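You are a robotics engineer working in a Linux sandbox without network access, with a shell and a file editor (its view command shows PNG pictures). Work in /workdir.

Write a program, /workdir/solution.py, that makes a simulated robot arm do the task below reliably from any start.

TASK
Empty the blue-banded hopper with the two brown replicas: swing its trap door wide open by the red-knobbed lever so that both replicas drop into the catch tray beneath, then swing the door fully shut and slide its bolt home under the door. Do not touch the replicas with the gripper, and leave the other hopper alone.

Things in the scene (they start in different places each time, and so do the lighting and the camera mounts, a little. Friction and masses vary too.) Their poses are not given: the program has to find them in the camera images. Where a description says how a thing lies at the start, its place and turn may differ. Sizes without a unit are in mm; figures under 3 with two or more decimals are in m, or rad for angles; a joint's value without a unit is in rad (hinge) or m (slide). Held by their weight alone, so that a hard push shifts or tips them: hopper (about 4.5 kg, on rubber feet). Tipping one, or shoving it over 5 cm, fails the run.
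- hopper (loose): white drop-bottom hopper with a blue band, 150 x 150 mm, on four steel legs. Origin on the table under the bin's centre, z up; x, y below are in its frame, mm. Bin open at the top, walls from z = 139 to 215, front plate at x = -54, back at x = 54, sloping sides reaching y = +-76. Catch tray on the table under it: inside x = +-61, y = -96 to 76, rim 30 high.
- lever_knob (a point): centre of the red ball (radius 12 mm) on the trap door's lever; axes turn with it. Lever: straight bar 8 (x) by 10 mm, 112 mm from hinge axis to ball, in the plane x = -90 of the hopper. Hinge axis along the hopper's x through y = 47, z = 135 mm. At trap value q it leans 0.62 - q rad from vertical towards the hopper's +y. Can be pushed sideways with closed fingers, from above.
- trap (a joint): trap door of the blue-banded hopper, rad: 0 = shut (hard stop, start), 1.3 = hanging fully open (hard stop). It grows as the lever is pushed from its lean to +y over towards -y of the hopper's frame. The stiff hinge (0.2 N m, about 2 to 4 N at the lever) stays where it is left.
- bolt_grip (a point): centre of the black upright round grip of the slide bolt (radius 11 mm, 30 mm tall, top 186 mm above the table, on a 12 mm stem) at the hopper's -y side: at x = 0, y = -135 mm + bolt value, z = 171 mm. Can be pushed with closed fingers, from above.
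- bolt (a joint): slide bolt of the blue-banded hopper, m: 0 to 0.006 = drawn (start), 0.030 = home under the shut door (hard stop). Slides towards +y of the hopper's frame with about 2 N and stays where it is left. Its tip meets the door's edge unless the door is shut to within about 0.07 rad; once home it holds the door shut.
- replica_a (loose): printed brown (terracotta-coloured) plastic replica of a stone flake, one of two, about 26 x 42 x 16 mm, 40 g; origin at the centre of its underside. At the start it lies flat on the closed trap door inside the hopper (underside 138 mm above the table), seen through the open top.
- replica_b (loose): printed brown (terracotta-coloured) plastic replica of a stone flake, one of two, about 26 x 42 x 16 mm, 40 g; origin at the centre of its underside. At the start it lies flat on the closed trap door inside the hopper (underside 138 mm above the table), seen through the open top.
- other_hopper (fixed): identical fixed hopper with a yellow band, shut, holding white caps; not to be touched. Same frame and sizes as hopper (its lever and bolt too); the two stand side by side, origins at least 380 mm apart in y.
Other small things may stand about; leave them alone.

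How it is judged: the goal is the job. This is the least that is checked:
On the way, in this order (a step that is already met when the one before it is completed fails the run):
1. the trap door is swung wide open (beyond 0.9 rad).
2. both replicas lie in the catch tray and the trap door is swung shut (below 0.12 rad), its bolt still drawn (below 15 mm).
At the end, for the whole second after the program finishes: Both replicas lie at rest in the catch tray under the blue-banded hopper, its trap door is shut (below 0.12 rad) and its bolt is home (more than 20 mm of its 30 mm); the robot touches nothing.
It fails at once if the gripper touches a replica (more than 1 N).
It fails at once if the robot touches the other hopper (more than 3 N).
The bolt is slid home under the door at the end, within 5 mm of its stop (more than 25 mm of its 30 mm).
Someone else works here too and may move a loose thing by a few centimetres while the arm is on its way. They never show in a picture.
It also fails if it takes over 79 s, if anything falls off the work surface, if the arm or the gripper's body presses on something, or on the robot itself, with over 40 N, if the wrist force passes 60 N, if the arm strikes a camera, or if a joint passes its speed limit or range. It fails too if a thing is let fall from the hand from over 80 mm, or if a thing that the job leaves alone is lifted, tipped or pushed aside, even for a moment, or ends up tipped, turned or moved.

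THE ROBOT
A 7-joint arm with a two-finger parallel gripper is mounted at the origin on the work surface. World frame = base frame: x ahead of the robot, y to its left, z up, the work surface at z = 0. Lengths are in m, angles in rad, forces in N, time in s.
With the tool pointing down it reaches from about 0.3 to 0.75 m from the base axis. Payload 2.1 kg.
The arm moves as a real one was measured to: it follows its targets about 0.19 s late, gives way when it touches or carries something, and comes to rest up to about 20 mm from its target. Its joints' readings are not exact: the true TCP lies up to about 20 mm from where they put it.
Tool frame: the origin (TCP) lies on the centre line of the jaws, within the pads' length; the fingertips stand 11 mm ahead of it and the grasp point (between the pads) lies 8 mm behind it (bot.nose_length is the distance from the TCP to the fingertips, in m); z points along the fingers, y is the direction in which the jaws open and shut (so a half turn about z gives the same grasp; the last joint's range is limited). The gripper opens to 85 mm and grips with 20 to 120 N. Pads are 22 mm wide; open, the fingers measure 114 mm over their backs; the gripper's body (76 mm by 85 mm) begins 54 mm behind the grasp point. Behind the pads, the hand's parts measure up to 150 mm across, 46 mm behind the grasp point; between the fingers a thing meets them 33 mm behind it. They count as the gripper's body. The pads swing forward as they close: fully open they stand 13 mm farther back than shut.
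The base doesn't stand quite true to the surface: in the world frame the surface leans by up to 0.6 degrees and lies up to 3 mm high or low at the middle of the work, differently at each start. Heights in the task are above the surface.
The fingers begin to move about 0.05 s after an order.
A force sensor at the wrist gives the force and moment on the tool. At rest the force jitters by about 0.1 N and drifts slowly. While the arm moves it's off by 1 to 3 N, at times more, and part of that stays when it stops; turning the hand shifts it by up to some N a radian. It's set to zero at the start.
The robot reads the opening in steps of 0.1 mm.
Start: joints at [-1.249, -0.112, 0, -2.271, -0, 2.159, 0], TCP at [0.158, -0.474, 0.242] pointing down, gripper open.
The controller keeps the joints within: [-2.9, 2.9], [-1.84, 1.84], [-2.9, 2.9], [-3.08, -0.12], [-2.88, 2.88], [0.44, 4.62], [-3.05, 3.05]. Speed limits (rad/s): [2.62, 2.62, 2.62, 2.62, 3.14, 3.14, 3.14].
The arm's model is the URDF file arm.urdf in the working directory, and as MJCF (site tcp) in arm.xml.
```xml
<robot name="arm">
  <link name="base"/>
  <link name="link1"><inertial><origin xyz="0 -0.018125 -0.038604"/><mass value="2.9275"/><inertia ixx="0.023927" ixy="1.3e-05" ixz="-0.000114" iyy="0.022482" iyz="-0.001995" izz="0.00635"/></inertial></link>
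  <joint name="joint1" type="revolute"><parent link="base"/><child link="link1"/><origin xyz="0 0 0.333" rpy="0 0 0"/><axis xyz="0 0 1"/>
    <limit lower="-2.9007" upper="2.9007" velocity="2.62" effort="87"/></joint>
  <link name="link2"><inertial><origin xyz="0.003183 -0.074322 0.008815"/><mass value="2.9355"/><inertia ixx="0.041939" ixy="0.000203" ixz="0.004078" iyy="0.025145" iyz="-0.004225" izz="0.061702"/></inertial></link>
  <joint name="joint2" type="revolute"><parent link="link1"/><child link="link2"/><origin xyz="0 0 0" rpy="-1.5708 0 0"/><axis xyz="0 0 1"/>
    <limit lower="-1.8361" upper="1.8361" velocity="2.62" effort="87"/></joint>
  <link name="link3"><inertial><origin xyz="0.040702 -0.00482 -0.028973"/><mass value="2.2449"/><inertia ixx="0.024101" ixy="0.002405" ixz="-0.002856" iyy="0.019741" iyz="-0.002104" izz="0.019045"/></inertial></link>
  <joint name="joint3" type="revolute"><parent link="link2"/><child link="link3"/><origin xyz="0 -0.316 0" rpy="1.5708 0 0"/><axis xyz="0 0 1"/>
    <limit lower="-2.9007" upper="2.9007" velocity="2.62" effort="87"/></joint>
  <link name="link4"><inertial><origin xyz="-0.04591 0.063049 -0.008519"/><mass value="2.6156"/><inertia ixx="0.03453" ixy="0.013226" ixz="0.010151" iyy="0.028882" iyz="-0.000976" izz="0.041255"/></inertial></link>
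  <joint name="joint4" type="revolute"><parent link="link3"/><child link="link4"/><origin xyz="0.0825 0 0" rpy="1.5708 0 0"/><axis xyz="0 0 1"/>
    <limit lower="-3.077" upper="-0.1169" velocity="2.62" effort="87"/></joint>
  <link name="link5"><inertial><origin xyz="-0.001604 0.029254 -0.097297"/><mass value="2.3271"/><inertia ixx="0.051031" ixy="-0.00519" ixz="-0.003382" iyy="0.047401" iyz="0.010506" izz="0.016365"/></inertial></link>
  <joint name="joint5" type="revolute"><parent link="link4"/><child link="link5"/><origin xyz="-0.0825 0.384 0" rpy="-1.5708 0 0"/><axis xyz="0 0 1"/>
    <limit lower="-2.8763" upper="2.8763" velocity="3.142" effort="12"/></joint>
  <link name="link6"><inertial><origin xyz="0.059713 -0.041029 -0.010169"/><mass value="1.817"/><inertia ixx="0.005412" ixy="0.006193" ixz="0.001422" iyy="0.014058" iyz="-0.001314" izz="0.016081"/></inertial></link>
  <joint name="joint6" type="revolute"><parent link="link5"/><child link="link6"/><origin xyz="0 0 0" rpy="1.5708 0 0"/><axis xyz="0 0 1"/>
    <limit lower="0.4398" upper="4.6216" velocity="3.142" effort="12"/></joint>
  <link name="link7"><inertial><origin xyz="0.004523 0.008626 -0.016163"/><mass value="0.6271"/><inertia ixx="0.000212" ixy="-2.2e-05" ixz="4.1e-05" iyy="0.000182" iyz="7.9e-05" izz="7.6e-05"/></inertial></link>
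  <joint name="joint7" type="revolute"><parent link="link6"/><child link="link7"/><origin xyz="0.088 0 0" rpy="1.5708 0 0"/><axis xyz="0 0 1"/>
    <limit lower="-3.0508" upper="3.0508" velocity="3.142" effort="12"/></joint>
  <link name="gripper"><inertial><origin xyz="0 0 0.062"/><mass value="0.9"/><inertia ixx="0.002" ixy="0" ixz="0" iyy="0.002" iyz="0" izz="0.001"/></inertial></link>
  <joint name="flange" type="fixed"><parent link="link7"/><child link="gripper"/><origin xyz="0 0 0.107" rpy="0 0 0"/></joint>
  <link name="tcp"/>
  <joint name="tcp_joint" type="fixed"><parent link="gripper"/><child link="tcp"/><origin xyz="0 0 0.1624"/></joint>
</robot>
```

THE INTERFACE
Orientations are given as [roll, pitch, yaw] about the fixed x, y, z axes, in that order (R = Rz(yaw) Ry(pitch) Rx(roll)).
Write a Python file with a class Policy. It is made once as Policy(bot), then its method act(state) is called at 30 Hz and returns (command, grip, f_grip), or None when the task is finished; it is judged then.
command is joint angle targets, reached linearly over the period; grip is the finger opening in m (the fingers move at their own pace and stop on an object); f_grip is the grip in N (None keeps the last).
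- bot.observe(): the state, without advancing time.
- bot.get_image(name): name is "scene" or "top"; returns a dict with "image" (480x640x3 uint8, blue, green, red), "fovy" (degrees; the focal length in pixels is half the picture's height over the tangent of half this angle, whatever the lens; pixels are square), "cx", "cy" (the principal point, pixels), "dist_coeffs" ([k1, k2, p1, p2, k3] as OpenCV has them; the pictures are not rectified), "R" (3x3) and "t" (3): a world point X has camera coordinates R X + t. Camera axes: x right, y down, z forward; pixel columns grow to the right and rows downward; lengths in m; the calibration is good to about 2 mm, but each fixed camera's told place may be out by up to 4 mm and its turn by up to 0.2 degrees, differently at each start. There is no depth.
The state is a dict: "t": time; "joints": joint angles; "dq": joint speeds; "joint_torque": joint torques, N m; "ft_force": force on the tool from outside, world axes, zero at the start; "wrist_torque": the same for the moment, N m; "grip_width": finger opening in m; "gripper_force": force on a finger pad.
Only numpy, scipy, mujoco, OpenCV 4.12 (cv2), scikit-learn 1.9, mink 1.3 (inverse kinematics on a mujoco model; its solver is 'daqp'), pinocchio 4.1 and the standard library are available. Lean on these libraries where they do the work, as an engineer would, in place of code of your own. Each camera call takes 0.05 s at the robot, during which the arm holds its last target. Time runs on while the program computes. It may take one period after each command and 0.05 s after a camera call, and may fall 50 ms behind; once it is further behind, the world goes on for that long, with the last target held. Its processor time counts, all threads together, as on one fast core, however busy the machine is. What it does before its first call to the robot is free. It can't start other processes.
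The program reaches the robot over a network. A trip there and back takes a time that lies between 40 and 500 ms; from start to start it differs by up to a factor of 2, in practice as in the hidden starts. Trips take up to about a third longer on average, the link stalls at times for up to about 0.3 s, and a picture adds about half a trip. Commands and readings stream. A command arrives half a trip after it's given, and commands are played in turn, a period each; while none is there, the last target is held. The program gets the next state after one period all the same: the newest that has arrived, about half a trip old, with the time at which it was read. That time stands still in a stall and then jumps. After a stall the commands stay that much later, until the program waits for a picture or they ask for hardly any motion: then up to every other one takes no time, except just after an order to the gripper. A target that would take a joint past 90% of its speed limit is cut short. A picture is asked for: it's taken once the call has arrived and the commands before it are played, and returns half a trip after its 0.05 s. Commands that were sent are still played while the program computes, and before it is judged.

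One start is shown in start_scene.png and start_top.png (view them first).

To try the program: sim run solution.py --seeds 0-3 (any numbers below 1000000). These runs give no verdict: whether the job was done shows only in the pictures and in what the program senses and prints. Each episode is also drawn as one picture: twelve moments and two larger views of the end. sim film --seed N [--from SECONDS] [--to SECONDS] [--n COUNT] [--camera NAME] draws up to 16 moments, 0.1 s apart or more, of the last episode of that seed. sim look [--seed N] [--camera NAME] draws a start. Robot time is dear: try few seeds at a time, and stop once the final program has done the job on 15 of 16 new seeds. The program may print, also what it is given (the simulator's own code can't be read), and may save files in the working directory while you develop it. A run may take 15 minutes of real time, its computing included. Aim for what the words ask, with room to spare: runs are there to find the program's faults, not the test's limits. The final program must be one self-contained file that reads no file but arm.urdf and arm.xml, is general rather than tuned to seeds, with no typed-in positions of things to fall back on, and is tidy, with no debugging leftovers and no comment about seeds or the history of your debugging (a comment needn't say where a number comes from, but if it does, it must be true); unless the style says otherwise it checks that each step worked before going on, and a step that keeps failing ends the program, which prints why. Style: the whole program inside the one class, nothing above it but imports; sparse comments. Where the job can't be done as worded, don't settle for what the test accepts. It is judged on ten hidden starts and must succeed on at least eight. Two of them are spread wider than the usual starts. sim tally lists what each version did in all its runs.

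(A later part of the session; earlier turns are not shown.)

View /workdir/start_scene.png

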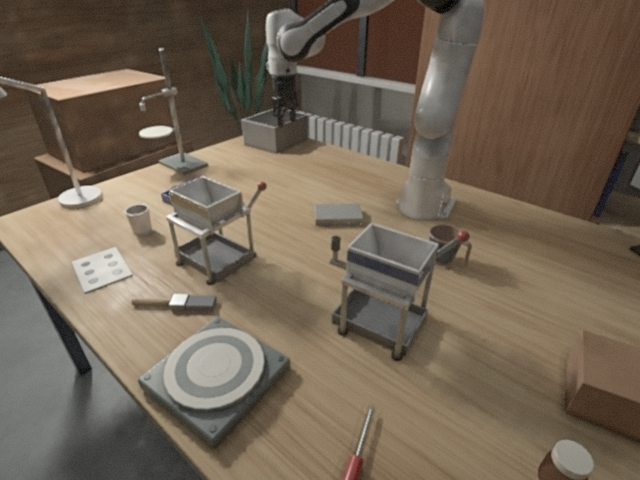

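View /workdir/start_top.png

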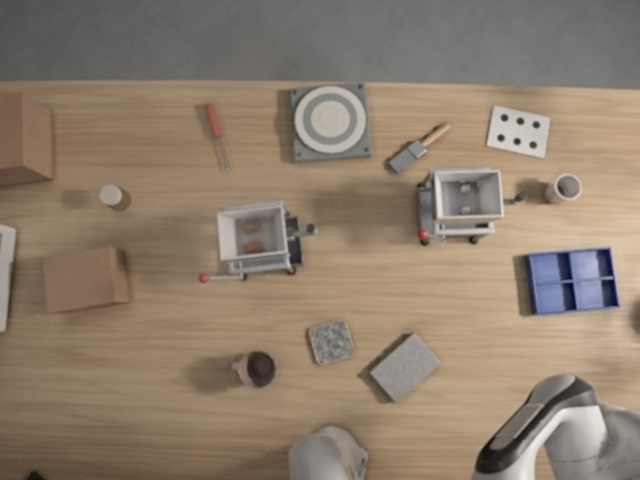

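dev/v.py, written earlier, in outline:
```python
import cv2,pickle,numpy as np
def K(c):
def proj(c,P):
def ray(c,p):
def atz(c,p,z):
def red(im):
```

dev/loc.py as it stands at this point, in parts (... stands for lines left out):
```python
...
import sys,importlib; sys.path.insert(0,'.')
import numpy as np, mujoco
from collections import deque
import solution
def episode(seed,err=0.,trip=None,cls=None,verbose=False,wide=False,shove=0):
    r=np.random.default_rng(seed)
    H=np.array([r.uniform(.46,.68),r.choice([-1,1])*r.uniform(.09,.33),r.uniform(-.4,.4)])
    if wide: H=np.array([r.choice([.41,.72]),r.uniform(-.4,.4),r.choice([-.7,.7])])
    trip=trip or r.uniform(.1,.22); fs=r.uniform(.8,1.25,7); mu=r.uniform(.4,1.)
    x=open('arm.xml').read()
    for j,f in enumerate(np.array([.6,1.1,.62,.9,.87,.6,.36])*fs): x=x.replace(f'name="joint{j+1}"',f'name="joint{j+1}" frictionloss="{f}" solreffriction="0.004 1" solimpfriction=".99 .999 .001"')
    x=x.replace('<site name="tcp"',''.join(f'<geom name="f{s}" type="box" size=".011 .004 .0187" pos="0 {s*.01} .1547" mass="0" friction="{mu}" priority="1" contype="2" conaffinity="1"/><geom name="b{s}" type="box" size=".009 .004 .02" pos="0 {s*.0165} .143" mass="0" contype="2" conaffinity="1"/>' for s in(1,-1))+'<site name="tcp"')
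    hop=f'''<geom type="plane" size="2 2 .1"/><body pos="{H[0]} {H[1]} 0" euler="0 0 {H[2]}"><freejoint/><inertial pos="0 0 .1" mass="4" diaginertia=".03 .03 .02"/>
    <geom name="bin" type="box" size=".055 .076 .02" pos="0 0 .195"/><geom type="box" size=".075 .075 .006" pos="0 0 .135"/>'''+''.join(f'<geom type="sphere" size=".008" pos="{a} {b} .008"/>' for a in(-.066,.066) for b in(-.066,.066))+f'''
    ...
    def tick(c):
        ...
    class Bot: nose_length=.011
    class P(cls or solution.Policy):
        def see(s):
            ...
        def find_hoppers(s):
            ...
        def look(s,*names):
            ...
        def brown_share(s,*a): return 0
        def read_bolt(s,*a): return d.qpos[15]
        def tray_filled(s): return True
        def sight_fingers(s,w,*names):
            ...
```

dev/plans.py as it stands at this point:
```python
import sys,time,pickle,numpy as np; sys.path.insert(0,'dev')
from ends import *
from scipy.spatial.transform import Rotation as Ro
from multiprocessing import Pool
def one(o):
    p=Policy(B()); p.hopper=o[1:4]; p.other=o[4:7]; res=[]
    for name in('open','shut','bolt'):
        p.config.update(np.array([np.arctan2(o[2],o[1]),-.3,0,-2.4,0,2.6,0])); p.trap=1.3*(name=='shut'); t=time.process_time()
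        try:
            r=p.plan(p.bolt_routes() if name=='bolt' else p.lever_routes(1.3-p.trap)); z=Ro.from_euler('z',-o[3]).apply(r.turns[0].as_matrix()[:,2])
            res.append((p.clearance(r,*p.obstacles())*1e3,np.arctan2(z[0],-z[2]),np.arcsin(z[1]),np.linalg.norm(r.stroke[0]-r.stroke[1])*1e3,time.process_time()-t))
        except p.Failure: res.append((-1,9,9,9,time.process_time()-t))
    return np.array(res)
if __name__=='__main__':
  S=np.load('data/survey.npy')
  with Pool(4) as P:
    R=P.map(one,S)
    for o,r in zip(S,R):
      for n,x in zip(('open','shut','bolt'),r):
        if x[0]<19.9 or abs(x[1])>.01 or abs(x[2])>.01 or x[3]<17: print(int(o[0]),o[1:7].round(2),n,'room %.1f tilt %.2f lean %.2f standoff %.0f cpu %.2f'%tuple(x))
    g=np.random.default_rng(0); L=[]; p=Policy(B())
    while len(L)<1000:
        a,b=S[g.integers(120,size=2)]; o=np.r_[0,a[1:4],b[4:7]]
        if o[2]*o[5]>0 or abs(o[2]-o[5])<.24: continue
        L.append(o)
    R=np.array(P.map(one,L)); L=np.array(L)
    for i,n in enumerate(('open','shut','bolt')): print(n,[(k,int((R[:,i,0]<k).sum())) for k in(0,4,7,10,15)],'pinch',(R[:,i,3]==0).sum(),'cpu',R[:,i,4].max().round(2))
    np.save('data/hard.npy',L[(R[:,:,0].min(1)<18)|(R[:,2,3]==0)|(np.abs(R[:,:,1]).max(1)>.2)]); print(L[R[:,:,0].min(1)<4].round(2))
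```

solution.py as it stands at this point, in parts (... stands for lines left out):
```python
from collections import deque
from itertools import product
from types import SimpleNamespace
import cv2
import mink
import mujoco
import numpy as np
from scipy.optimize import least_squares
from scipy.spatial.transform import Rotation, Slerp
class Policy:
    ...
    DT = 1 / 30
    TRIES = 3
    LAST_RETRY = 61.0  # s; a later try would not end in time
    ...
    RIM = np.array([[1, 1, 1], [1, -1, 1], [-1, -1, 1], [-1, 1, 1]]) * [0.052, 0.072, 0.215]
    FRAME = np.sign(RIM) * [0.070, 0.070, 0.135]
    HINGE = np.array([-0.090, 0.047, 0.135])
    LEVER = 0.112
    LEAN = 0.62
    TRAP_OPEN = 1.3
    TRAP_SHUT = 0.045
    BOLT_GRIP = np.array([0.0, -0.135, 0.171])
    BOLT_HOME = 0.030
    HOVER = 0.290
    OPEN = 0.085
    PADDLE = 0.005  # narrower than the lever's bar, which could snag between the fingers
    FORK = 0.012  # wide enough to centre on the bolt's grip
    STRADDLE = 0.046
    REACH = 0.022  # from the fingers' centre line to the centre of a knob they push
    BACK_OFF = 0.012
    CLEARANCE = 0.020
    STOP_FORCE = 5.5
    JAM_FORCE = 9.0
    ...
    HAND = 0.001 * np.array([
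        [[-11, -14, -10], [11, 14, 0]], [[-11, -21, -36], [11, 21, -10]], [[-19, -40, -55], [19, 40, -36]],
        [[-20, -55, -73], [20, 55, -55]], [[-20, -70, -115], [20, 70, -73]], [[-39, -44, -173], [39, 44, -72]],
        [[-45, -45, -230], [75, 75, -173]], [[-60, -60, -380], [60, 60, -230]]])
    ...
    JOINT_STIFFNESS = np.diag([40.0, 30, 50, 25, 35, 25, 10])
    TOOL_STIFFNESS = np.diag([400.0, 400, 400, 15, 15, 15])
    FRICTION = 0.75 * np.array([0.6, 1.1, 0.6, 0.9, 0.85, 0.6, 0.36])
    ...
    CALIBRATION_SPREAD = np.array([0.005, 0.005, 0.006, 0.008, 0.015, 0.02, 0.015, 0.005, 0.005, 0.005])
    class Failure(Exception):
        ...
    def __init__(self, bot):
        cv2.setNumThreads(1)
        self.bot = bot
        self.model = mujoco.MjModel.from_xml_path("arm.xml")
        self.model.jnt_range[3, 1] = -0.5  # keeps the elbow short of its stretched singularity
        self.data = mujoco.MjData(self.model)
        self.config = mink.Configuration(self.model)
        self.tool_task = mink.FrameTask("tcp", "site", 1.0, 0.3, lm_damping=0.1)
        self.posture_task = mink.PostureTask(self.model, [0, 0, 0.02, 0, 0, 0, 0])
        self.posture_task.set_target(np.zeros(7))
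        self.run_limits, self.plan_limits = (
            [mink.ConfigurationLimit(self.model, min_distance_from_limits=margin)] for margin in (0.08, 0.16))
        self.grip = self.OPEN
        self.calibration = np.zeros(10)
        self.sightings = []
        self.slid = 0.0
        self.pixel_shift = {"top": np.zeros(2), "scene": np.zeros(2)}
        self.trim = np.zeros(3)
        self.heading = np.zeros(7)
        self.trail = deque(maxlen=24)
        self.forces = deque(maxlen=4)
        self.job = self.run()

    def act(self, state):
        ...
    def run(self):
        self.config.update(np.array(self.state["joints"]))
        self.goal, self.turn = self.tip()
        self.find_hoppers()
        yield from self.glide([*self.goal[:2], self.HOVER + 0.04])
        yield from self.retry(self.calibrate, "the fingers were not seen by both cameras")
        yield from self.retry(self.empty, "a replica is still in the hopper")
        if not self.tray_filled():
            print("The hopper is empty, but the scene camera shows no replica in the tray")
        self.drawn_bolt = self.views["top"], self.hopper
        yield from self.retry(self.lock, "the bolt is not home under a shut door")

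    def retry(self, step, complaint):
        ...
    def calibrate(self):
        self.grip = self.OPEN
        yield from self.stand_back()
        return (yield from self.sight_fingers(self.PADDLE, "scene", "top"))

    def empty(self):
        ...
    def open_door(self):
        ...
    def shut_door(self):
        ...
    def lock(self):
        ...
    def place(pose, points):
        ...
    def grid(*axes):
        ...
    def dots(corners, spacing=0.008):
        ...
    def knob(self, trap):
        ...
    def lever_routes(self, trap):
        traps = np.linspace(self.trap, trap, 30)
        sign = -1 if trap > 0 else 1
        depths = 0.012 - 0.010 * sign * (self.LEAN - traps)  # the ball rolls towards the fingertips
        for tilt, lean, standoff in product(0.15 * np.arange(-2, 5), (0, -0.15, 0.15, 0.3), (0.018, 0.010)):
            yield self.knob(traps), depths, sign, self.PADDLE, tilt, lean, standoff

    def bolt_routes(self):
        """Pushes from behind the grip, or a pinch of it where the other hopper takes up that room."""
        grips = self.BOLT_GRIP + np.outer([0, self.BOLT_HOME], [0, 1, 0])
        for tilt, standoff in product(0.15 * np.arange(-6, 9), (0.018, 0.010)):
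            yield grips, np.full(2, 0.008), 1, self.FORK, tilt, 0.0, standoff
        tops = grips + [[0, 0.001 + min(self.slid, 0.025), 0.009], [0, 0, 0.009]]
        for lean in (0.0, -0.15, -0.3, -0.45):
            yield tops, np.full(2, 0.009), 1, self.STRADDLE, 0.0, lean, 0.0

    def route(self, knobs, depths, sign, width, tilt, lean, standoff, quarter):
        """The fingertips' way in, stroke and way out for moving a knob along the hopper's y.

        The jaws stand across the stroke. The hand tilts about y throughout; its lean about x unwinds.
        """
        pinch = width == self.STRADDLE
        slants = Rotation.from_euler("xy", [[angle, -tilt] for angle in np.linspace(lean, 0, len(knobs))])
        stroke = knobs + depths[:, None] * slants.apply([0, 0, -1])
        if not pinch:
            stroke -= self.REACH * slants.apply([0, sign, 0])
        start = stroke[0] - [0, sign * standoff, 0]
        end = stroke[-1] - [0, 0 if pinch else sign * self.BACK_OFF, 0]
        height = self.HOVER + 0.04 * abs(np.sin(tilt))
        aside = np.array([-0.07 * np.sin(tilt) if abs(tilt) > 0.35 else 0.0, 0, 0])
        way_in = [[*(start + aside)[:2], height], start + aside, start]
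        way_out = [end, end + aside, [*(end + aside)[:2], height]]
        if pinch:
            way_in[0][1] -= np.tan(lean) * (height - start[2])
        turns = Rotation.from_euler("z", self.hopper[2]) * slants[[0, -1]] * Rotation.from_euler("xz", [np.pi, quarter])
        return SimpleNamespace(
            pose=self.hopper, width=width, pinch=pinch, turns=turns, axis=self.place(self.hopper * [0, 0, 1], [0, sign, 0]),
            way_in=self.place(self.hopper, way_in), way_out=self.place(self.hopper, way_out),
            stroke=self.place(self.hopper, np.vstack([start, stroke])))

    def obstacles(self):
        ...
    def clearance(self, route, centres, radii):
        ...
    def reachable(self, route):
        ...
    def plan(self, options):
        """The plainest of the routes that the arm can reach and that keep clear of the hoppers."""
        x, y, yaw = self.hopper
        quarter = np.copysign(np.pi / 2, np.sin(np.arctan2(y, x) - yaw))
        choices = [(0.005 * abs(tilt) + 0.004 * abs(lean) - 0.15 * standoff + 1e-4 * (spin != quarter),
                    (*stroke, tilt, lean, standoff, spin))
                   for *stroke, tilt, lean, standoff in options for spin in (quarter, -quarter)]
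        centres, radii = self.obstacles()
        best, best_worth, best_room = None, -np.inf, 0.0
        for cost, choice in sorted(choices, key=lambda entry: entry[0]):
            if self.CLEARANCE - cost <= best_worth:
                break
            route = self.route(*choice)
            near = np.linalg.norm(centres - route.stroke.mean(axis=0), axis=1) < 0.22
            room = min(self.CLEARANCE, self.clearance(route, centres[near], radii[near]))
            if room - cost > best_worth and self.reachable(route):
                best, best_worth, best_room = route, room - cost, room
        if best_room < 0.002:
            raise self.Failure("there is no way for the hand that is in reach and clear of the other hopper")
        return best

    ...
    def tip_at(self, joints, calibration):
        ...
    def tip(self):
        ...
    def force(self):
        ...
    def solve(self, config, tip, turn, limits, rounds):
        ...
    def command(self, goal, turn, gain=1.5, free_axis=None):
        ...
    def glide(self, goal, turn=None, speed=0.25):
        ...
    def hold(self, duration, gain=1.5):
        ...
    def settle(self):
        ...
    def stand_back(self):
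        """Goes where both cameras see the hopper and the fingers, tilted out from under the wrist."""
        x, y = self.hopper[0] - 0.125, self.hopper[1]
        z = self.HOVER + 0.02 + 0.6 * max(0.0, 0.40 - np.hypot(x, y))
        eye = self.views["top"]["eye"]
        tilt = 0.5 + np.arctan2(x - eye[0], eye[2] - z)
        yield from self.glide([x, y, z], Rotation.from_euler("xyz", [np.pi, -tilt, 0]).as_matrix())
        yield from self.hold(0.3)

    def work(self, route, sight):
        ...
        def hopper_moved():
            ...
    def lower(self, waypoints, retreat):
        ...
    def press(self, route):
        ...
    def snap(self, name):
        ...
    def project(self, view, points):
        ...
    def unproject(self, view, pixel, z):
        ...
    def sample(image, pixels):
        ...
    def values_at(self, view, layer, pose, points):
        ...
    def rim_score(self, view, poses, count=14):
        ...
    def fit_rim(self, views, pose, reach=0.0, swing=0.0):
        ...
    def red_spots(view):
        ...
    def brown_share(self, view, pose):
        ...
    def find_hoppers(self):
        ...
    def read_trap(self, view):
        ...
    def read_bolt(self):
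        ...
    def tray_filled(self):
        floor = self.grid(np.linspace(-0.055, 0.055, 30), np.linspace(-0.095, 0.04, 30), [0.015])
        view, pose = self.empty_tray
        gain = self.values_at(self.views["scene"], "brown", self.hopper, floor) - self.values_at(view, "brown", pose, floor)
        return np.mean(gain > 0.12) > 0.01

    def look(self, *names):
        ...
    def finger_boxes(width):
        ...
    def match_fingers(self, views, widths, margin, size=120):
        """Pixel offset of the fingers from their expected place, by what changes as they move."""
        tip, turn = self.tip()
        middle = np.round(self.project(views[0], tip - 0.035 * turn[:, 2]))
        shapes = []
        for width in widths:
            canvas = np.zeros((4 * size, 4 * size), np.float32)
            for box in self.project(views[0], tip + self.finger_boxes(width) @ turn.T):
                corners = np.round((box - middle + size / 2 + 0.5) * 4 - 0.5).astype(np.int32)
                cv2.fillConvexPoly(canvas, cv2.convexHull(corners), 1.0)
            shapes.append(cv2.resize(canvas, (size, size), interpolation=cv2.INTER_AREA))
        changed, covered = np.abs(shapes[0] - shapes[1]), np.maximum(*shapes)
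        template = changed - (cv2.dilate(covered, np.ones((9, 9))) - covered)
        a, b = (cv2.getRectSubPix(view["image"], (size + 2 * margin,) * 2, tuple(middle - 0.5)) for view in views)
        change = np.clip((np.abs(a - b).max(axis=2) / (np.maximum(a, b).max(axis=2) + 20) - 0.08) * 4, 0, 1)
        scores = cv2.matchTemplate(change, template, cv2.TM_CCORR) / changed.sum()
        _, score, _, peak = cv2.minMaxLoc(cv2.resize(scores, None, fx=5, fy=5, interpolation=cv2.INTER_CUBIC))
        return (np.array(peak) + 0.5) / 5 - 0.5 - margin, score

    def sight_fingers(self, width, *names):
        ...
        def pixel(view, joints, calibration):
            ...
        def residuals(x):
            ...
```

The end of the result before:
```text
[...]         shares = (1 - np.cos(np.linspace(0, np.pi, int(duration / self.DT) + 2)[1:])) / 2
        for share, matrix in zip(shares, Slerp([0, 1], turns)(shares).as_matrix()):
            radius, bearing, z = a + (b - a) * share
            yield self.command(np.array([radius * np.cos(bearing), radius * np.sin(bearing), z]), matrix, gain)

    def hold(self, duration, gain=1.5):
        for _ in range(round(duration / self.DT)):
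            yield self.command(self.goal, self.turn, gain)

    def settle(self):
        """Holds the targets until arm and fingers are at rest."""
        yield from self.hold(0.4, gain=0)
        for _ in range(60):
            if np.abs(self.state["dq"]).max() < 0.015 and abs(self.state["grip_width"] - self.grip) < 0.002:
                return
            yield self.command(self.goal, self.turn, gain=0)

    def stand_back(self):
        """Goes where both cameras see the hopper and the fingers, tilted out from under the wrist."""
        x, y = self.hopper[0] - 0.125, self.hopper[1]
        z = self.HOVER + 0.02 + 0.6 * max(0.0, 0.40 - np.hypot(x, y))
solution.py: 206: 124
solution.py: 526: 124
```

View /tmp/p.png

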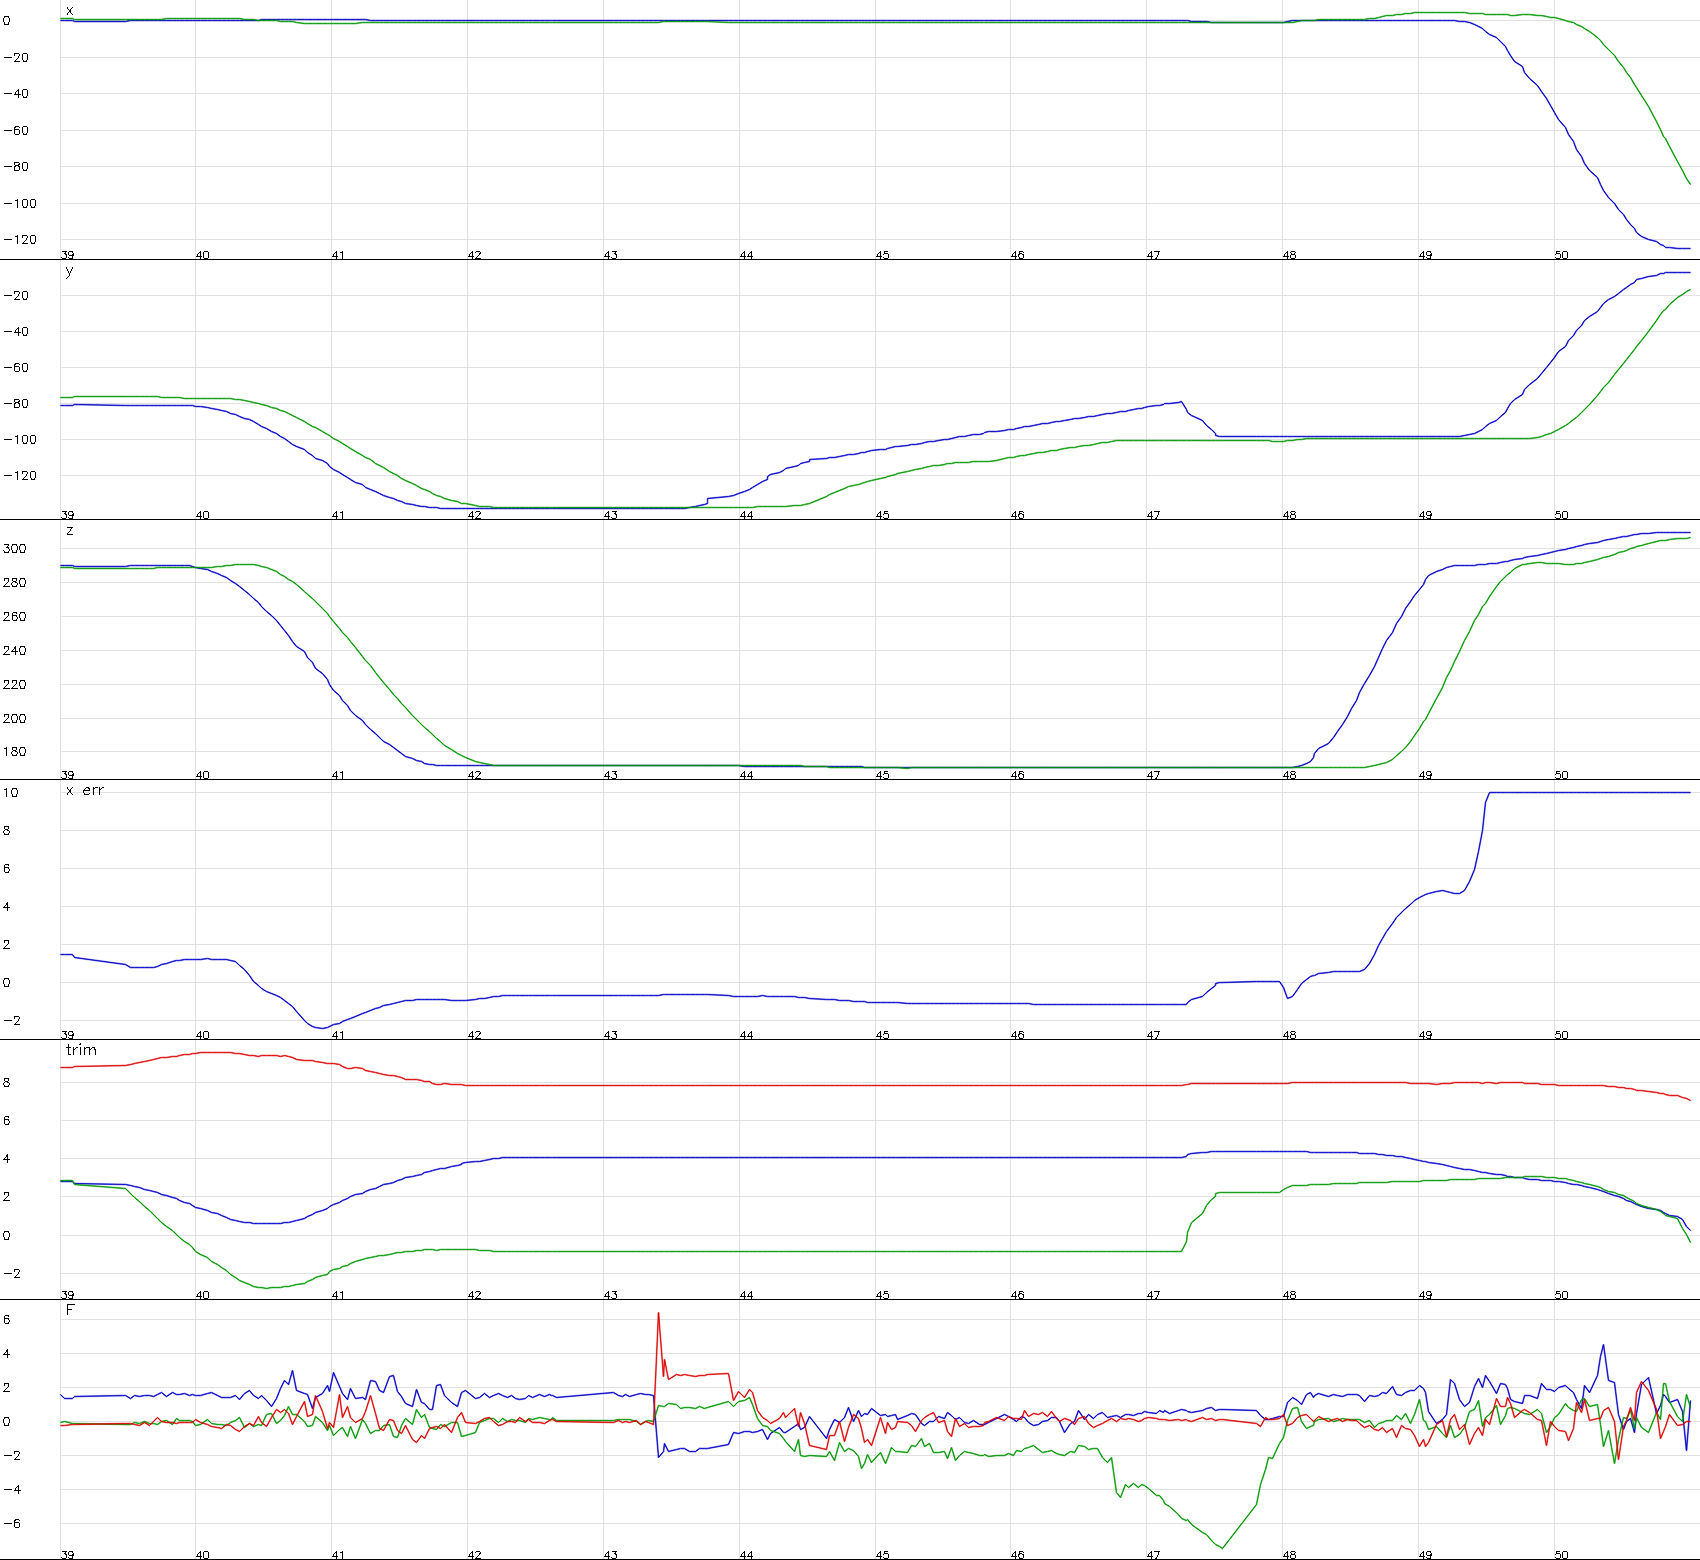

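```bash
cd /workdir; export OMP_NUM_THREADS=1; python - <<'E'
s=open('solution.py').read()
def rep(a,b):
    global s
    assert s.count(a)==1,(s.count(a),a)
    s=s.replace(a,b)
rep('''        x, y, yaw = self.hopper
        quarter = np.copysign(np.pi / 2, np.sin(np.arctan2(y, x) - yaw))
        choices = [(0.005 * abs(tilt) + 0.004 * abs(lean) - 0.15 * standoff + 1e-4 * (spin != quarter),
                    (*stroke, tilt, lean, standoff, spin))
                   for *stroke, tilt, lean, standoff in options for spin in (quarter, -quarter)]
''','''        choices = [(0.005 * abs(tilt) + 0.004 * abs(lean) - 0.15 * standoff + 1e-4 * (quarter != self.quarter),
                    (*stroke, tilt, lean, standoff, quarter))
                   for *stroke, tilt, lean, standoff, quarter in options]
''')
rep("self.PADDLE, tilt, lean, standoff\n","self.PADDLE, tilt, lean, standoff, self.quarter\n")
rep('''        for tilt, standoff in product(0.15 * np.arange(-6, 9), (0.018, 0.010)):
            yield grips, np.full(2, 0.008), 1, self.FORK, tilt, 0.0, standoff
''','''        for tilt, standoff, quarter in product(0.15 * np.arange(-6, 9), (0.018, 0.010), (np.pi / 2, -np.pi / 2)):
            yield grips, np.full(2, 0.008), 1, self.FORK, tilt, 0.0, standoff, quarter
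''')
rep("self.STRADDLE, 0.0, lean, 0.0\n","self.STRADDLE, 0.0, lean, 0.0, self.quarter\n")
rep('''        self.find_hoppers()
''','''        self.find_hoppers()
        x, y, yaw = self.hopper
        self.quarter = np.copysign(np.pi / 2, np.sin(np.arctan2(y, x) - yaw))  # keeps the last joint mid-range
''')
rep('''        return (yield from self.sight_fingers(self.PADDLE, "scene", "top"))
''','''        seen = yield from self.sight_fingers(self.PADDLE, "scene", "top")
        if not seen:
            self.show_tilt += 0.15
        return seen
''')
rep("tilt = 0.5 + np.arctan2","tilt = self.show_tilt + np.arctan2")
rep("        self.slid = 0.0\n","        self.show_tilt = 0.5\n        self.slid = 0.0\n")
rep('''        shapes = []
''','''        if np.any(middle < 25) or np.any(middle > np.array(views[0]["light"].shape[::-1]) - 25):
            return np.zeros(2), 0.0
        shapes = []
''')
rep('''        turns = Rotation.from_euler("z", self.hopper[2]) * slants[[0, -1]] * Rotation.from_euler("xz", [np.pi, quarter])
        return SimpleNamespace(
            pose=self.hopper, width=width, pinch=pinch, turns=turns, axis=self.place(self.hopper * [0, 0, 1], [0, sign, 0]),
''','''        yaw = Rotation.from_euler("z", self.hopper[2])
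        turns = yaw * slants[[0, -1]] * Rotation.from_euler("xz", [np.pi, quarter])
        return SimpleNamespace(
            pose=self.hopper, width=width, pinch=pinch, turns=turns, axis=yaw.apply([0, sign, 0]),
''')
rep('''        gain = self.values_at(self.views["scene"], "brown", self.hopper, floor) - self.values_at(view, "brown", pose, floor)
        return np.mean(gain > 0.12) > 0.01
''','''        before = self.values_at(view, "brown", pose, floor)
        after = self.values_at(self.views["scene"], "brown", self.hopper, floor)
        return np.mean(after > before + 0.12) > 0.01
''')
open('solution.py','w').write(s)
l=open('dev/loc.py').read().replace("r.choice([.41,.72]),r.uniform(-.4,.4),r.choice([-.7,.7])","r.choice([.35,.73]),r.choice([-1,1])*r.uniform(.03,.42),r.uniform(-.6,.6)")
open('dev/loc.py','w').write(l)
E
python dev/loc.py 28 .004 0 w | cut -c1-170; python dev/loc.py 4 .004 .5
sed -i 's/p.other=o\[4:7\]; res=\[\]/p.other=o[4:7]; res=[]; p.quarter=np.copysign(np.pi\/2,np.sin(np.arctan2(o[2],o[1])-o[3]))/' dev/plans.py; python dev/plans.py | tail -7
python - <<'E'
import sys; sys.path.insert(0,'dev')
from v import *
c=pickle.load(open('data/s2.pkl','rb'))['scene']
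for n,u in(('lamp',(84,200)),('stand',(184,166)),('bin',(275,146))): print(n,atz(c,u,0).round(2))
E
sed -n 335,600p solution.py
```

```text
0 ok  H=[ 0.35 -0.39  0.13] e=[ 2.  3. -0.] t=45 trap=1.30/-0.000 bolt=30.0 F=7.4 tilt=0.001 bin=0 xerr=3.9/1.0 |
1 ok  H=[ 0.73 -0.2   0.39] e=[-4.  0.  0.] t=45 trap=1.30/-0.000 bolt=30.0 F=7.0 tilt=0.001 bin=0 xerr=35.6/10.9 |
2 ok  H=[ 0.35 -0.31 -0.37] e=[ 1. -3.  3.] t=45 trap=1.30/-0.000 bolt=30.0 F=9.3 tilt=0.001 bin=0 xerr=4.5/1.4 |
3 ok  H=[ 0.35 -0.2  -0.03] e=[ 4. -1.  0.] t=44 trap=1.30/-0.000 bolt=30.0 F=7.9 tilt=0.001 bin=0 xerr=4.2/1.4 |
4 ok  H=[ 0.73 -0.18  0.36] e=[-2. -2. -2.] t=45 trap=1.30/-0.000 bolt=30.0 F=7.0 tilt=0.001 bin=0 xerr=28.6/8.2 |
5 ok  H=[ 0.73  0.18 -0.11] e=[-2. -2. -3.] t=47 trap=1.30/-0.000 bolt=30.0 F=6.7 tilt=0.001 bin=0 xerr=2.8/0.9 |
6 ok  H=[ 0.35 -0.28  0.21] e=[ 3.  3. -0.] t=43 trap=1.30/-0.000 bolt=30.0 F=7.0 tilt=0.001 bin=0 xerr=1.6/0.6 |
7 ok  H=[ 0.73 -0.37 -0.59] e=[-1. -3. -3.] t=46 trap=1.30/-0.000 bolt=30.0 F=7.0 tilt=0.001 bin=0 xerr=3.7/1.4 |
8 ok  H=[ 0.73  0.18 -0.07] e=[-3. -2.  2.] t=47 trap=1.30/-0.000 bolt=30.0 F=6.4 tilt=0.001 bin=0 xerr=2.3/0.7 |
9 ok  H=[0.35 0.39 0.43] e=[ 0.  4. -1.] t=51 trap=1.30/-0.000 bolt=30.0 F=6.8 tilt=0.001 bin=0 xerr=2.0/0.8 |
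10 ok  H=[0.35 0.08 0.23] e=[-0.  2. -4.] t=49 trap=1.30/-0.000 bolt=30.0 F=7.4 tilt=0.001 bin=0 xerr=3.8/1.6 |
11 ok  H=[ 0.35 -0.39 -0.52] e=[-2.  2. -3.] t=46 trap=1.30/-0.000 bolt=30.0 F=6.6 tilt=0.001 bin=0 xerr=39.7/6.1 |
12 ok  H=[0.73 0.12 0.2 ] e=[0. 3. 3.] t=47 trap=1.30/-0.000 bolt=30.0 F=6.4 tilt=0.001 bin=0 xerr=3.2/1.3 |
13 ok  H=[ 0.73 -0.4   0.14] e=[-2. -3.  3.] t=47 trap=1.30/-0.000 bolt=30.0 F=9.4 tilt=0.001 bin=0 xerr=44.9/11.3 |
14 ok  H=[ 0.35 -0.24  0.31] e=[-3.  0.  2.] t=45 trap=1.30/-0.000 bolt=30.0 F=7.6 tilt=0.001 bin=0 xerr=2.6/0.9 |
15 ok  H=[ 0.73 -0.09  0.26] e=[2. 3. 1.] t=45 trap=1.30/-0.000 bolt=30.0 F=6.4 tilt=0.001 bin=0 xerr=4.7/1.7 |
16 ok  H=[ 0.35 -0.04  0.45] e=[ 0. -1. -4.] t=46 trap=1.30/-0.000 bolt=30.0 F=8.3 tilt=0.001 bin=0 xerr=7.7/2.2 |
17 ok  H=[ 0.35 -0.18 -0.09] e=[-0.  4.  1.] t=47 trap=1.30/-0.000 bolt=30.0 F=7.7 tilt=0.001 bin=0 xerr=4.6/1.5 |
18 ok  H=[0.73 0.25 0.17] e=[1. 4. 0.] t=51 trap=1.30/-0.000 bolt=30.0 F=6.9 tilt=0.001 bin=0 xerr=3.7/1.1 |
19 ok  H=[ 0.73 -0.31  0.34] e=[ 2.  1. -3.] t=46 trap=1.30/-0.000 bolt=30.0 F=6.7 tilt=0.001 bin=0 xerr=44.4/12.2 |
20 ok  H=[ 0.35 -0.06 -0.48] e=[-1. -1. -4.] t=45 trap=1.30/-0.000 bolt=30.0 F=9.3 tilt=0.001 bin=0 xerr=4.0/1.2 |
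21 ok  H=[ 0.73 -0.41 -0.09] e=[-3.  3.  1.] t=48 trap=1.30/-0.000 bolt=30.0 F=6.6 tilt=0.001 bin=0 xerr=43.2/13.0 |
22 ok  H=[ 0.35 -0.42  0.42] e=[-4.  0.  1.] t=44 trap=1.30/-0.000 bolt=30.0 F=7.7 tilt=0.001 bin=0 xerr=1.8/0.7 |
23 ok  H=[ 0.73 -0.36 -0.36] e=[-3.  1. -2.] t=48 trap=1.30/-0.000 bolt=30.0 F=6.4 tilt=0.001 bin=0 xerr=27.7/8.0 |
24 ok  H=[ 0.35 -0.25  0.45] e=[-1. -3.  2.] t=42 trap=1.30/-0.000 bolt=30.0 F=7.2 tilt=0.001 bin=0 xerr=2.9/0.8 |
25 ok  H=[ 0.35 -0.11  0.59] e=[-4. -1. -0.] t=45 trap=1.30/-0.000 bolt=30.0 F=7.8 tilt=0.001 bin=0 xerr=4.8/1.1 |
26 ok  H=[0.35 0.24 0.16] e=[-3.  1. -2.] t=47 trap=1.30/-0.000 bolt=30.0 F=6.9 tilt=0.001 bin=0 xerr=3.0/0.8 |
27 ok  H=[ 0.35 -0.34 -0.59] e=[ 3. -3. -1.] t=46 trap=1.30/-0.000 bolt=30.0 F=6.9 tilt=0.001 bin=0 xerr=4.7/1.7 |
0 ok  H=[ 0.6   0.1  -0.39] e=[-2. -3. -1.] t=57 trap=1.30/-0.000 bolt=30.0 F=9.2 tilt=0.001 bin=0 xerr=5.6/1.8 |
1 ok  H=[0.57 0.12 0.36] e=[-1.  4.  0.] t=58 trap=1.30/-0.000 bolt=30.0 F=8.8 tilt=0.001 bin=0 xerr=3.9/1.2 |
2 ok  H=[ 0.52 -0.29 -0.33] e=[3. 0. 3.] t=58 trap=1.30/-0.000 bolt=30.0 F=9.9 tilt=0.001 bin=0 xerr=6.0/2.2 |
3 ok  H=[ 0.48 -0.28  0.07] e=[-4. -1.  2.] t=56 trap=1.30/-0.000 bolt=30.0 F=9.1 tilt=0.001 bin=0 xerr=4.3/1.5 |
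open [(0, 0), (4, 0), (7, 0), (10, 0), (15, 2)] pinch 0 cpu 0.29
shut [(0, 0), (4, 0), (7, 0), (10, 0), (15, 0)] pinch 0 cpu 0.03
bolt [(0, 4), (4, 4), (7, 4), (10, 10), (15, 15)] pinch 54 cpu 0.48
[[ 0.    0.42  0.1  -0.08  0.45 -0.15 -0.11]
 [ 0.    0.59  0.11 -0.03  0.65 -0.16 -0.24]
 [ 0.    0.51  0.12  0.09  0.58 -0.12 -0.27]
 [ 0.    0.6   0.09  0.09  0.65 -0.17 -0.01]]
lamp [ 0.72 -0.95  0.  ]
stand [ 0.32 -0.92  0.  ]
bin [-0.08 -0.78  0.  ]
        z = self.HOVER + 0.02 + 0.6 * max(0.0, 0.40 - np.hypot(x, y))
        eye = self.views["top"]["eye"]
        tilt = self.show_tilt + np.arctan2(x - eye[0], eye[2] - z)
        yield from self.glide([x, y, z], Rotation.from_euler("xyz", [np.pi, -tilt, 0]).as_matrix())
        yield from self.hold(0.3)

    def work(self, route, sight):
        """Moves a knob along its route and lifts off again; True if the hard stop was felt."""
        def hopper_moved():
            return np.abs(self.place(self.hopper, self.FRAME) - self.place(route.pose, self.FRAME)).max() > 0.005

        self.grip = self.OPEN if sight else route.width
        yield from self.glide(route.way_in[0], route.turns[0].as_matrix())
        if sight:
            yield from self.sight_fingers(min(route.width, self.FORK), "scene")
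            if hopper_moved():
                return False
            self.grip = route.width
            yield from self.glide(route.way_in[0])
        yield from self.hold(0.4)
        stopped, retreat = False, [route.way_in[0]]
        if (yield from self.lower(route.way_in[1:], retreat)):
            self.look("scene")
            if not hopper_moved():
                stopped = yield from self.press(route)
                retreat = route.way_out[1:] + route.axis * ((self.goal - route.way_out[0]) @ route.axis)
        for waypoint in retreat:
            yield from self.glide([*waypoint[:2], max(waypoint[2], self.goal[2])], speed=0.1)
        return stopped

    def lower(self, waypoints, retreat):
        """Moves in beside the knob, noting the way back; False if the hand meets something."""
        tare = self.force()
        for waypoint in waypoints:
            for joints in self.glide(waypoint, speed=0.07):
                if np.linalg.norm(self.force() - tare) > self.STOP_FORCE:
                    return False
                yield joints
            retreat.insert(0, waypoint)
        yield from self.hold(0.4)
        yield from self.settle()
        return np.linalg.norm(self.force() - tare) < 3.0

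    def press(self, route):
        """Follows the stroke, creeping on past its end until the stop is felt, then lets go."""
        axis, end = route.axis, route.stroke[-1]
        path = np.vstack([route.stroke, end + 0.035 * axis])
        marks = np.r_[0, np.cumsum(np.linalg.norm(np.diff(path, axis=0), axis=1))]
        turn_at = Slerp([0, 1], route.turns)
        tare, travel, stopped = self.force(), 0.0, False
        if route.pinch:
            self.grip = self.FORK
            yield from self.hold(0.6, gain=0)
        while travel < marks[-1]:
            at_end = (end - self.tip()[0]) @ axis < 0.012
            if (tare - self.force()) @ axis > (self.STOP_FORCE if at_end else self.JAM_FORCE):
                stopped = at_end
                break
            travel += self.DT * np.clip(2.5 * min(marks[-2] - travel, travel + 0.005), 0.012, 0.045)
            point = np.array([np.interp(travel, marks, column) for column in path.T])
            turn = turn_at(min(travel / marks[-2], 1)).as_matrix()
            yield self.command(point, turn, 0 if route.pinch else 1.5, axis)
        self.goal = self.goal - 0.004 * axis
        yield from self.glide(self.tip()[0] + (0.002 if route.pinch else -self.BACK_OFF) * axis)
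        self.grip = route.width
        yield from self.hold(0.4 if route.pinch else 0.15, gain=0)
        return stopped

    # ---- vision ----

    def snap(self, name):
        shot = self.bot.get_image(name)
        self.state = self.bot.observe()
        image = cv2.GaussianBlur(shot["image"].astype(np.float32), (0, 0), 0.7)
        blue, green, red = cv2.split(cv2.log(image + 10))
        R, t = np.array(shot["R"]), np.array(shot["t"])
        return dict(name=name, image=image, light=blue, brown=red - green,
                    red=red - green - np.maximum(green - blue, 0),
                    R=R, t=t, eye=-R.T @ t, dist=np.array(shot["dist_coeffs"], float),
                    focal=image.shape[0] / 2 / np.tan(np.radians(shot["fovy"]) / 2),
                    centre=np.array([shot["cx"], shot["cy"]]))

    def project(self, view, points):
        seen = points @ view["R"].T + view["t"]
        x, y = seen[..., 0] / seen[..., 2], seen[..., 1] / seen[..., 2]
        k1, k2, p1, p2, k3 = view["dist"]
        r2 = x * x + y * y
        scale = 1 + r2 * (k1 + r2 * (k2 + r2 * k3)) + 2 * (p1 * y + p2 * x)
        pixels = np.stack([x * scale + p2 * r2, y * scale + p1 * r2], -1) * view["focal"]
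        return pixels + view["centre"] + self.pixel_shift[view["name"]]

    def unproject(self, view, pixel, z):
        flat = (pixel - view["centre"] - self.pixel_shift[view["name"]]) / view["focal"]
        ray = view["R"].T @ np.r_[cv2.undistortPoints(flat.reshape(1, 1, 2), np.eye(3), view["dist"]).ravel(), 1]
        return view["eye"] + ray * (z - view["eye"][2]) / ray[2]

    @staticmethod
    def sample(image, pixels):
        grid = pixels.reshape(len(pixels), -1, 2).astype(np.float32)
        values = cv2.remap(image, grid, None, cv2.INTER_LINEAR, borderMode=cv2.BORDER_REPLICATE)
        return values.reshape(pixels.shape[:-1] + image.shape[2:])

    def values_at(self, view, layer, pose, points):
        return self.sample(view[layer], self.project(view, self.place(pose, points)))

    def rim_score(self, view, poses, count=14):
        """How much the bin's rim, drawn at each pose, looks like a thin bright line."""
        start = self.project(view, self.place(poses[:, None], self.RIM))[:, :, None]
        edge = np.roll(start, 1, axis=1) - start
        pixels = start + edge * np.linspace(0.08, 0.92, count)[:, None]
        side = edge[..., ::-1] * [2.2, -2.2] / np.linalg.norm(edge, axis=-1, keepdims=True)
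        line, left, right = (self.sample(view["light"], pixels + k * side) for k in (0, 1, -1))
        return (np.tanh((line - left) / 0.3) + np.tanh((line - right) / 0.3)).mean(axis=(1, 2)) / 2

    def fit_rim(self, views, pose, reach=0.0, swing=0.0):
        """Coarse-to-fine search for the hopper's pose, within reach (m) and swing (rad) of a guess."""
        stages = [(reach, 0.003, swing, 0.04, 6), (0.003, 0.001, 0.036, 0.012, 14), (0.001, 0.00033, 0.012, 0.004, 14)]
        for reach, step, swing, swing_step, count in stages:
            shifts = step * np.arange(-round(reach / step), round(reach / step) + 1)
            swings = swing_step * np.arange(-round(swing / swing_step), round(swing / swing_step) + 1)
            poses = pose + self.grid(shifts, shifts, swings)
            scores = np.mean([self.rim_score(view, poses, count) for view in views], axis=0)
            pose = poses[np.argmax(scores)]
        return pose, scores.max()

    @staticmethod
    def red_spots(view):
        """Centres of the small red patches in a picture, reddest first."""
        contrast = cv2.GaussianBlur(view["red"], (0, 0), 2.0) - cv2.blur(view["red"], (25, 25))
        peaks = (contrast == cv2.dilate(contrast, np.ones((9, 9)))) & (contrast > 0.1)
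        spots = []
        for row, column in np.argwhere(peaks)[np.argsort(-contrast[peaks])]:
            patch = cv2.getRectSubPix(view["red"], (17, 17), (float(column), float(row)))
            level = (patch.max() + np.percentile(patch, 20)) / 2
            moments = cv2.moments(np.clip(patch - level, 0, 0.1))
            spots.append(np.array([moments["m10"], moments["m01"]]) / moments["m00"] + [column - 8, row - 8])
        return spots

    def brown_share(self, view, pose):
        """The share of the door, seen through the bin's top, that the replicas cover."""
        floor = self.grid(np.linspace(-0.042, 0.042, 30), np.linspace(-0.04, 0.04, 30), [0.148])
        brown = self.values_at(view, "brown", pose, floor)
        return np.mean(brown > np.median(brown) + 0.1)

    def find_hoppers(self):
        """Finds both hoppers by red knob and rim, and takes the one that holds the replicas."""
        self.views = {name: self.snap(name) for name in ("top", "scene")}
        top, scene = self.views.values()
        yaws = self.grid([0], [0], np.arange(-np.pi, np.pi, 0.02))
        candidates, found = [], []
        for spot in self.red_spots(top):
            ball = self.unproject(top, spot, self.knob(0.0)[2])
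            poses = yaws + (ball - self.place(yaws, self.knob(0.0))) * [1, 1, 0]
            pose, score = self.fit_rim([top], poses[np.argmax(self.rim_score(top, poses))])
            if score > 0.1:
                apparent, second_score = self.fit_rim([scene], pose, 0.03)
                candidates.append((score + second_score, pose, apparent))
        for score, pose, apparent in sorted(candidates, key=lambda entry: -entry[0]):
            if score > 0.4 and all(np.linalg.norm((pose - entry[1])[:2]) > 0.15 for entry in found):
                found.append((self.brown_share(top, pose), pose, apparent))
        if len(found) < 2:
            raise self.Failure("the two hoppers were not found")
        (_, self.other, _), (brown, pose, apparent) = sorted(found[:2], key=lambda entry: entry[0])
        if brown < 0.03:
            raise self.Failure("neither hopper shows brown replicas")
        # The scene camera is registered to the top one at the rim, so their errors cancel near it.
        centres = self.project(scene, self.place([apparent, pose], self.RIM.mean(axis=0)))
        self.pixel_shift["scene"] = centres[0] - centres[1]
        self.hopper, self.trap = self.fit_rim([top, scene], pose)[0], 0.0
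        self.empty_tray = scene, self.hopper
        self.rim_level = {name: self.rim_score(view, self.hopper[None])[0] for name, view in self.views.items()}
        self.trap_bias = {name: self.read_trap(view) or 0.0 for name, view in self.views.items()}

    def read_trap(self, view):
        traps = np.arange(-0.2, self.TRAP_OPEN + 0.2, 0.004)
        arc = self.project(view, self.place(self.hopper, self.knob(traps)))
        for spot in self.red_spots(view):
            misses = np.linalg.norm(arc - spot, axis=1)
            if misses.min() < 4:
                return traps[np.argmin(misses)]
        return None

    def read_bolt(self):
        """How far the bolt's grip has slid in the top view since the picture of it drawn."""
        body = self.BOLT_GRIP + self.grid(np.linspace(-0.009, 0.009, 7), np.linspace(-0.012, 0.012, 9),
                                          [0.014, -0.010, -0.035])
        slides = self.grid([0], np.arange(0, 0.036, 0.001), [0])
        view, pose = self.drawn_bolt
        before = self.values_at(view, "image", pose, body)
        after = self.values_at(self.views["top"], "image", self.hopper, body + slides[:, None])
        misfit = np.linalg.norm(np.log((after + 10) / (before + 10)), axis=-1)
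        return slides[np.argmin(misfit @ (misfit[0] ** 2 + 1e-4)), 1]

    def tray_filled(self):
        floor = self.grid(np.linspace(-0.055, 0.055, 30), np.linspace(-0.095, 0.04, 30), [0.015])
        view, pose = self.empty_tray
        before = self.values_at(view, "brown", pose, floor)
        after = self.values_at(self.views["scene"], "brown", self.hopper, floor)
        return np.mean(after > before + 0.12) > 0.01

    def look(self, *names):
        """Takes new pictures and updates the hopper's pose and the door's angle from them."""
        views = [self.snap(name) for name in names]
        self.views.update(zip(names, views))
        fits = self.fit_rim(views, self.hopper), self.fit_rim(views, self.hopper, 0.06, 0.28)
        pose, score = max(fits, key=lambda fit: fit[1])
        if score < 0.45 * np.mean([self.rim_level[name] for name in names]):
            raise self.Failure("the hopper is lost from view")
        self.hopper = pose
        readings = {view["name"]: self.read_trap(view) for view in views}
        traps = [trap - self.trap_bias[name] for name, trap in readings.items() if trap is not None]
        if traps:
            self.trap = float(np.clip(np.mean(traps), 0, self.TRAP_OPEN))

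    @staticmethod
    def finger_boxes(width):
        """Corners of boxes that stand for the fingers' links, in tool axes from the shut fingertips."""
        root, crank = np.array([0.0132, -0.1017]), np.array([0.0306, -0.1077])
        swing = np.arcsin((width / 2 - 0.0057) / 0.0575)
        knuckle = root + 0.0575 * np.array([np.sin(swing), np.cos(swing)])
        elbow = crank + 0.0321 * np.array([np.cos(0.51 - swing), np.sin(0.51 - swing)])
        heel = knuckle + [0.018, -0.0065]
        links = [(knuckle + [-0.0035, 0.011], knuckle + [-0.0035, 0.0405], 0.004, 0.011),
                 (knuckle + [0.002, 0.003], knuckle + [0.001, 0.028], 0.005, 0.008),
                 (root, knuckle, 0.005, 0.018), (knuckle, heel, 0.005, 0.012),
                 (heel, elbow, 0.005, 0.009), (elbow, crank, 0.005, 0.009)]
        boxes = []
        for a, b, radius, depth in links:
            along = (b - a) / np.linalg.norm(b - a) * radius
            across = along[::-1] * [1, -1]
            outline = [a - along + across, a - along - across, b + along + across, b + along - across]
            boxes += [[[x, side * y, z] for x in (depth, -depth) for y, z in outline] for side in (1, -1)]
        return np.array(boxes)

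    def match_fingers(self, views, widths, margin, size=120):
        """Pixel offset of the fingers from their expected place, by what changes as they move."""
        tip, turn = self.tip()
        middle = np.round(self.project(views[0], tip - 0.035 * turn[:, 2]))
        if np.any(middle < 25) or np.any(middle > np.array(views[0]["light"].shape[::-1]) - 25):
            return np.zeros(2), 0.0
        shapes = []
        for width in widths:
            canvas = np.zeros((4 * size, 4 * size), np.float32)
            for box in self.project(views[0], tip + self.finger_boxes(width) @ turn.T):
                corners = np.round((box - middle + size / 2 + 0.5) * 4 - 0.5).astype(np.int32)
                cv2.fillConvexPoly(canvas, cv2.convexHull(corners), 1.0)
            shapes.append(cv2.resize(canvas, (size, size), interpolation=cv2.INTER_AREA))
        changed, covered = np.abs(shapes[0] - shapes[1]), np.maximum(*shapes)
        template = changed - (cv2.dilate(covered, np.ones((9, 9))) - covered)
        a, b = (cv2.getRectSubPix(view["image"], (size + 2 * margin,) * 2, tuple(middle - 0.5)) for view in views)
        change = np.clip((np.abs(a - b).max(axis=2) / (np.maximum(a, b).max(axis=2) + 20) - 0.08) * 4, 0, 1)
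        scores = cv2.matchTemplate(change, template, cv2.TM_CCORR) / changed.sum()
        _, score, _, peak = cv2.minMaxLoc(cv2.resize(scores, None, fx=5, fy=5, interpolation=cv2.INTER_CUBIC))
        return (np.array(peak) + 0.5) / 5 - 0.5 - margin, score

    def sight_fingers(self, width, *names):
        """Finds the true fingers in the pictures and refits the joint offsets to all sightings."""
        pictures, widths = [], []
        for grip in (self.OPEN, width):
            self.grip = grip
            yield from self.settle()
            self.look(*names)
            pictures.append(dict(self.views))
            widths.append(self.state["grip_width"])

        def pixel(view, joints, calibration):
```

```bash
cd /workdir; sed -i 's/if score > 0.4 and all/if score > 0.3 and all/' solution.py; md5sum solution.py; sim run solution.py --seeds 1000-1003; sim run solution.py --seeds 1004-1007
```

```text
ecd6ec80e125c98330a7d7a056dc1777  solution.py
seed 1000: ran (50.03 s, 0.94 s of it while the program computed)
  peaks (forces smoothed over 0.04 s; joint_speed as a share of its limit): {'wrist_N': 8.35, 'joint_speed': 0.67}
  printed:
    Done: hopper empty, door shut, bolt home
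seed 1001: ran (52.38 s, 0.88 s of it while the program computed)
  peaks (forces smoothed over 0.04 s; joint_speed as a share of its limit): {'wrist_N': 8.42, 'joint_speed': 0.67}
  printed:
    Done: hopper empty, door shut, bolt home
seed 1002: ran (51.11 s, 1.0 s of it while the program computed)
  peaks (forces smoothed over 0.04 s; joint_speed as a share of its limit): {'wrist_N': 8.8, 'joint_speed': 0.67}
  printed:
    Done: hopper empty, door shut, bolt home
seed 1003: ran (52.32 s, 0.96 s of it while the program computed)
  peaks (forces smoothed over 0.04 s; joint_speed as a share of its limit): {'wrist_N': 9.49, 'joint_speed': 0.66}
  printed:
    Done: hopper empty, door shut, bolt home
seed 1000 drawn, picture: /workdir/pics/film_26_1000.png
seed 1001 drawn, picture: /workdir/pics/film_26_1001.png
seed 1002 drawn, picture: /workdir/pics/film_26_1002.png
seed 1003 drawn, picture: /workdir/pics/film_26_1003.png
4 run
seed 1004: ran (51.08 s, 0.88 s of it while the program computed)
  peaks (forces smoothed over 0.04 s; joint_speed as a share of its limit): {'wrist_N': 8.96, 'joint_speed': 0.67}
  printed:
    Done: hopper empty, door shut, bolt home
seed 1005: ran (50.77 s, 0.92 s of it while the program computed)
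  peaks (forces smoothed over 0.04 s; joint_speed as a share of its limit): {'wrist_N': 9.3, 'joint_speed': 0.66}
  printed:
    Done: hopper empty, door shut, bolt home
seed 1006: ran (51.17 s, 1.0 s of it while the program computed)
  peaks (forces smoothed over 0.04 s; joint_speed as a share of its limit): {'wrist_N': 8.91, 'joint_speed': 0.66}
  printed:
    Done: hopper empty, door shut, bolt home
seed 1007: ran (50.97 s, 0.88 s of it while the program computed)
  peaks (forces smoothed over 0.04 s; joint_speed as a share of its limit): {'wrist_N': 9.8, 'joint_speed': 0.65}
  printed:
    Done: hopper empty, door shut, bolt home
seed 1004 drawn, picture: /workdir/pics/film_30_1004.png
seed 1005 drawn, picture: /workdir/pics/film_30_1005.png
seed 1006 drawn, picture: /workdir/pics/film_30_1006.png
seed 1007 drawn, picture: /workdir/pics/film_30_1007.png
4 run
```

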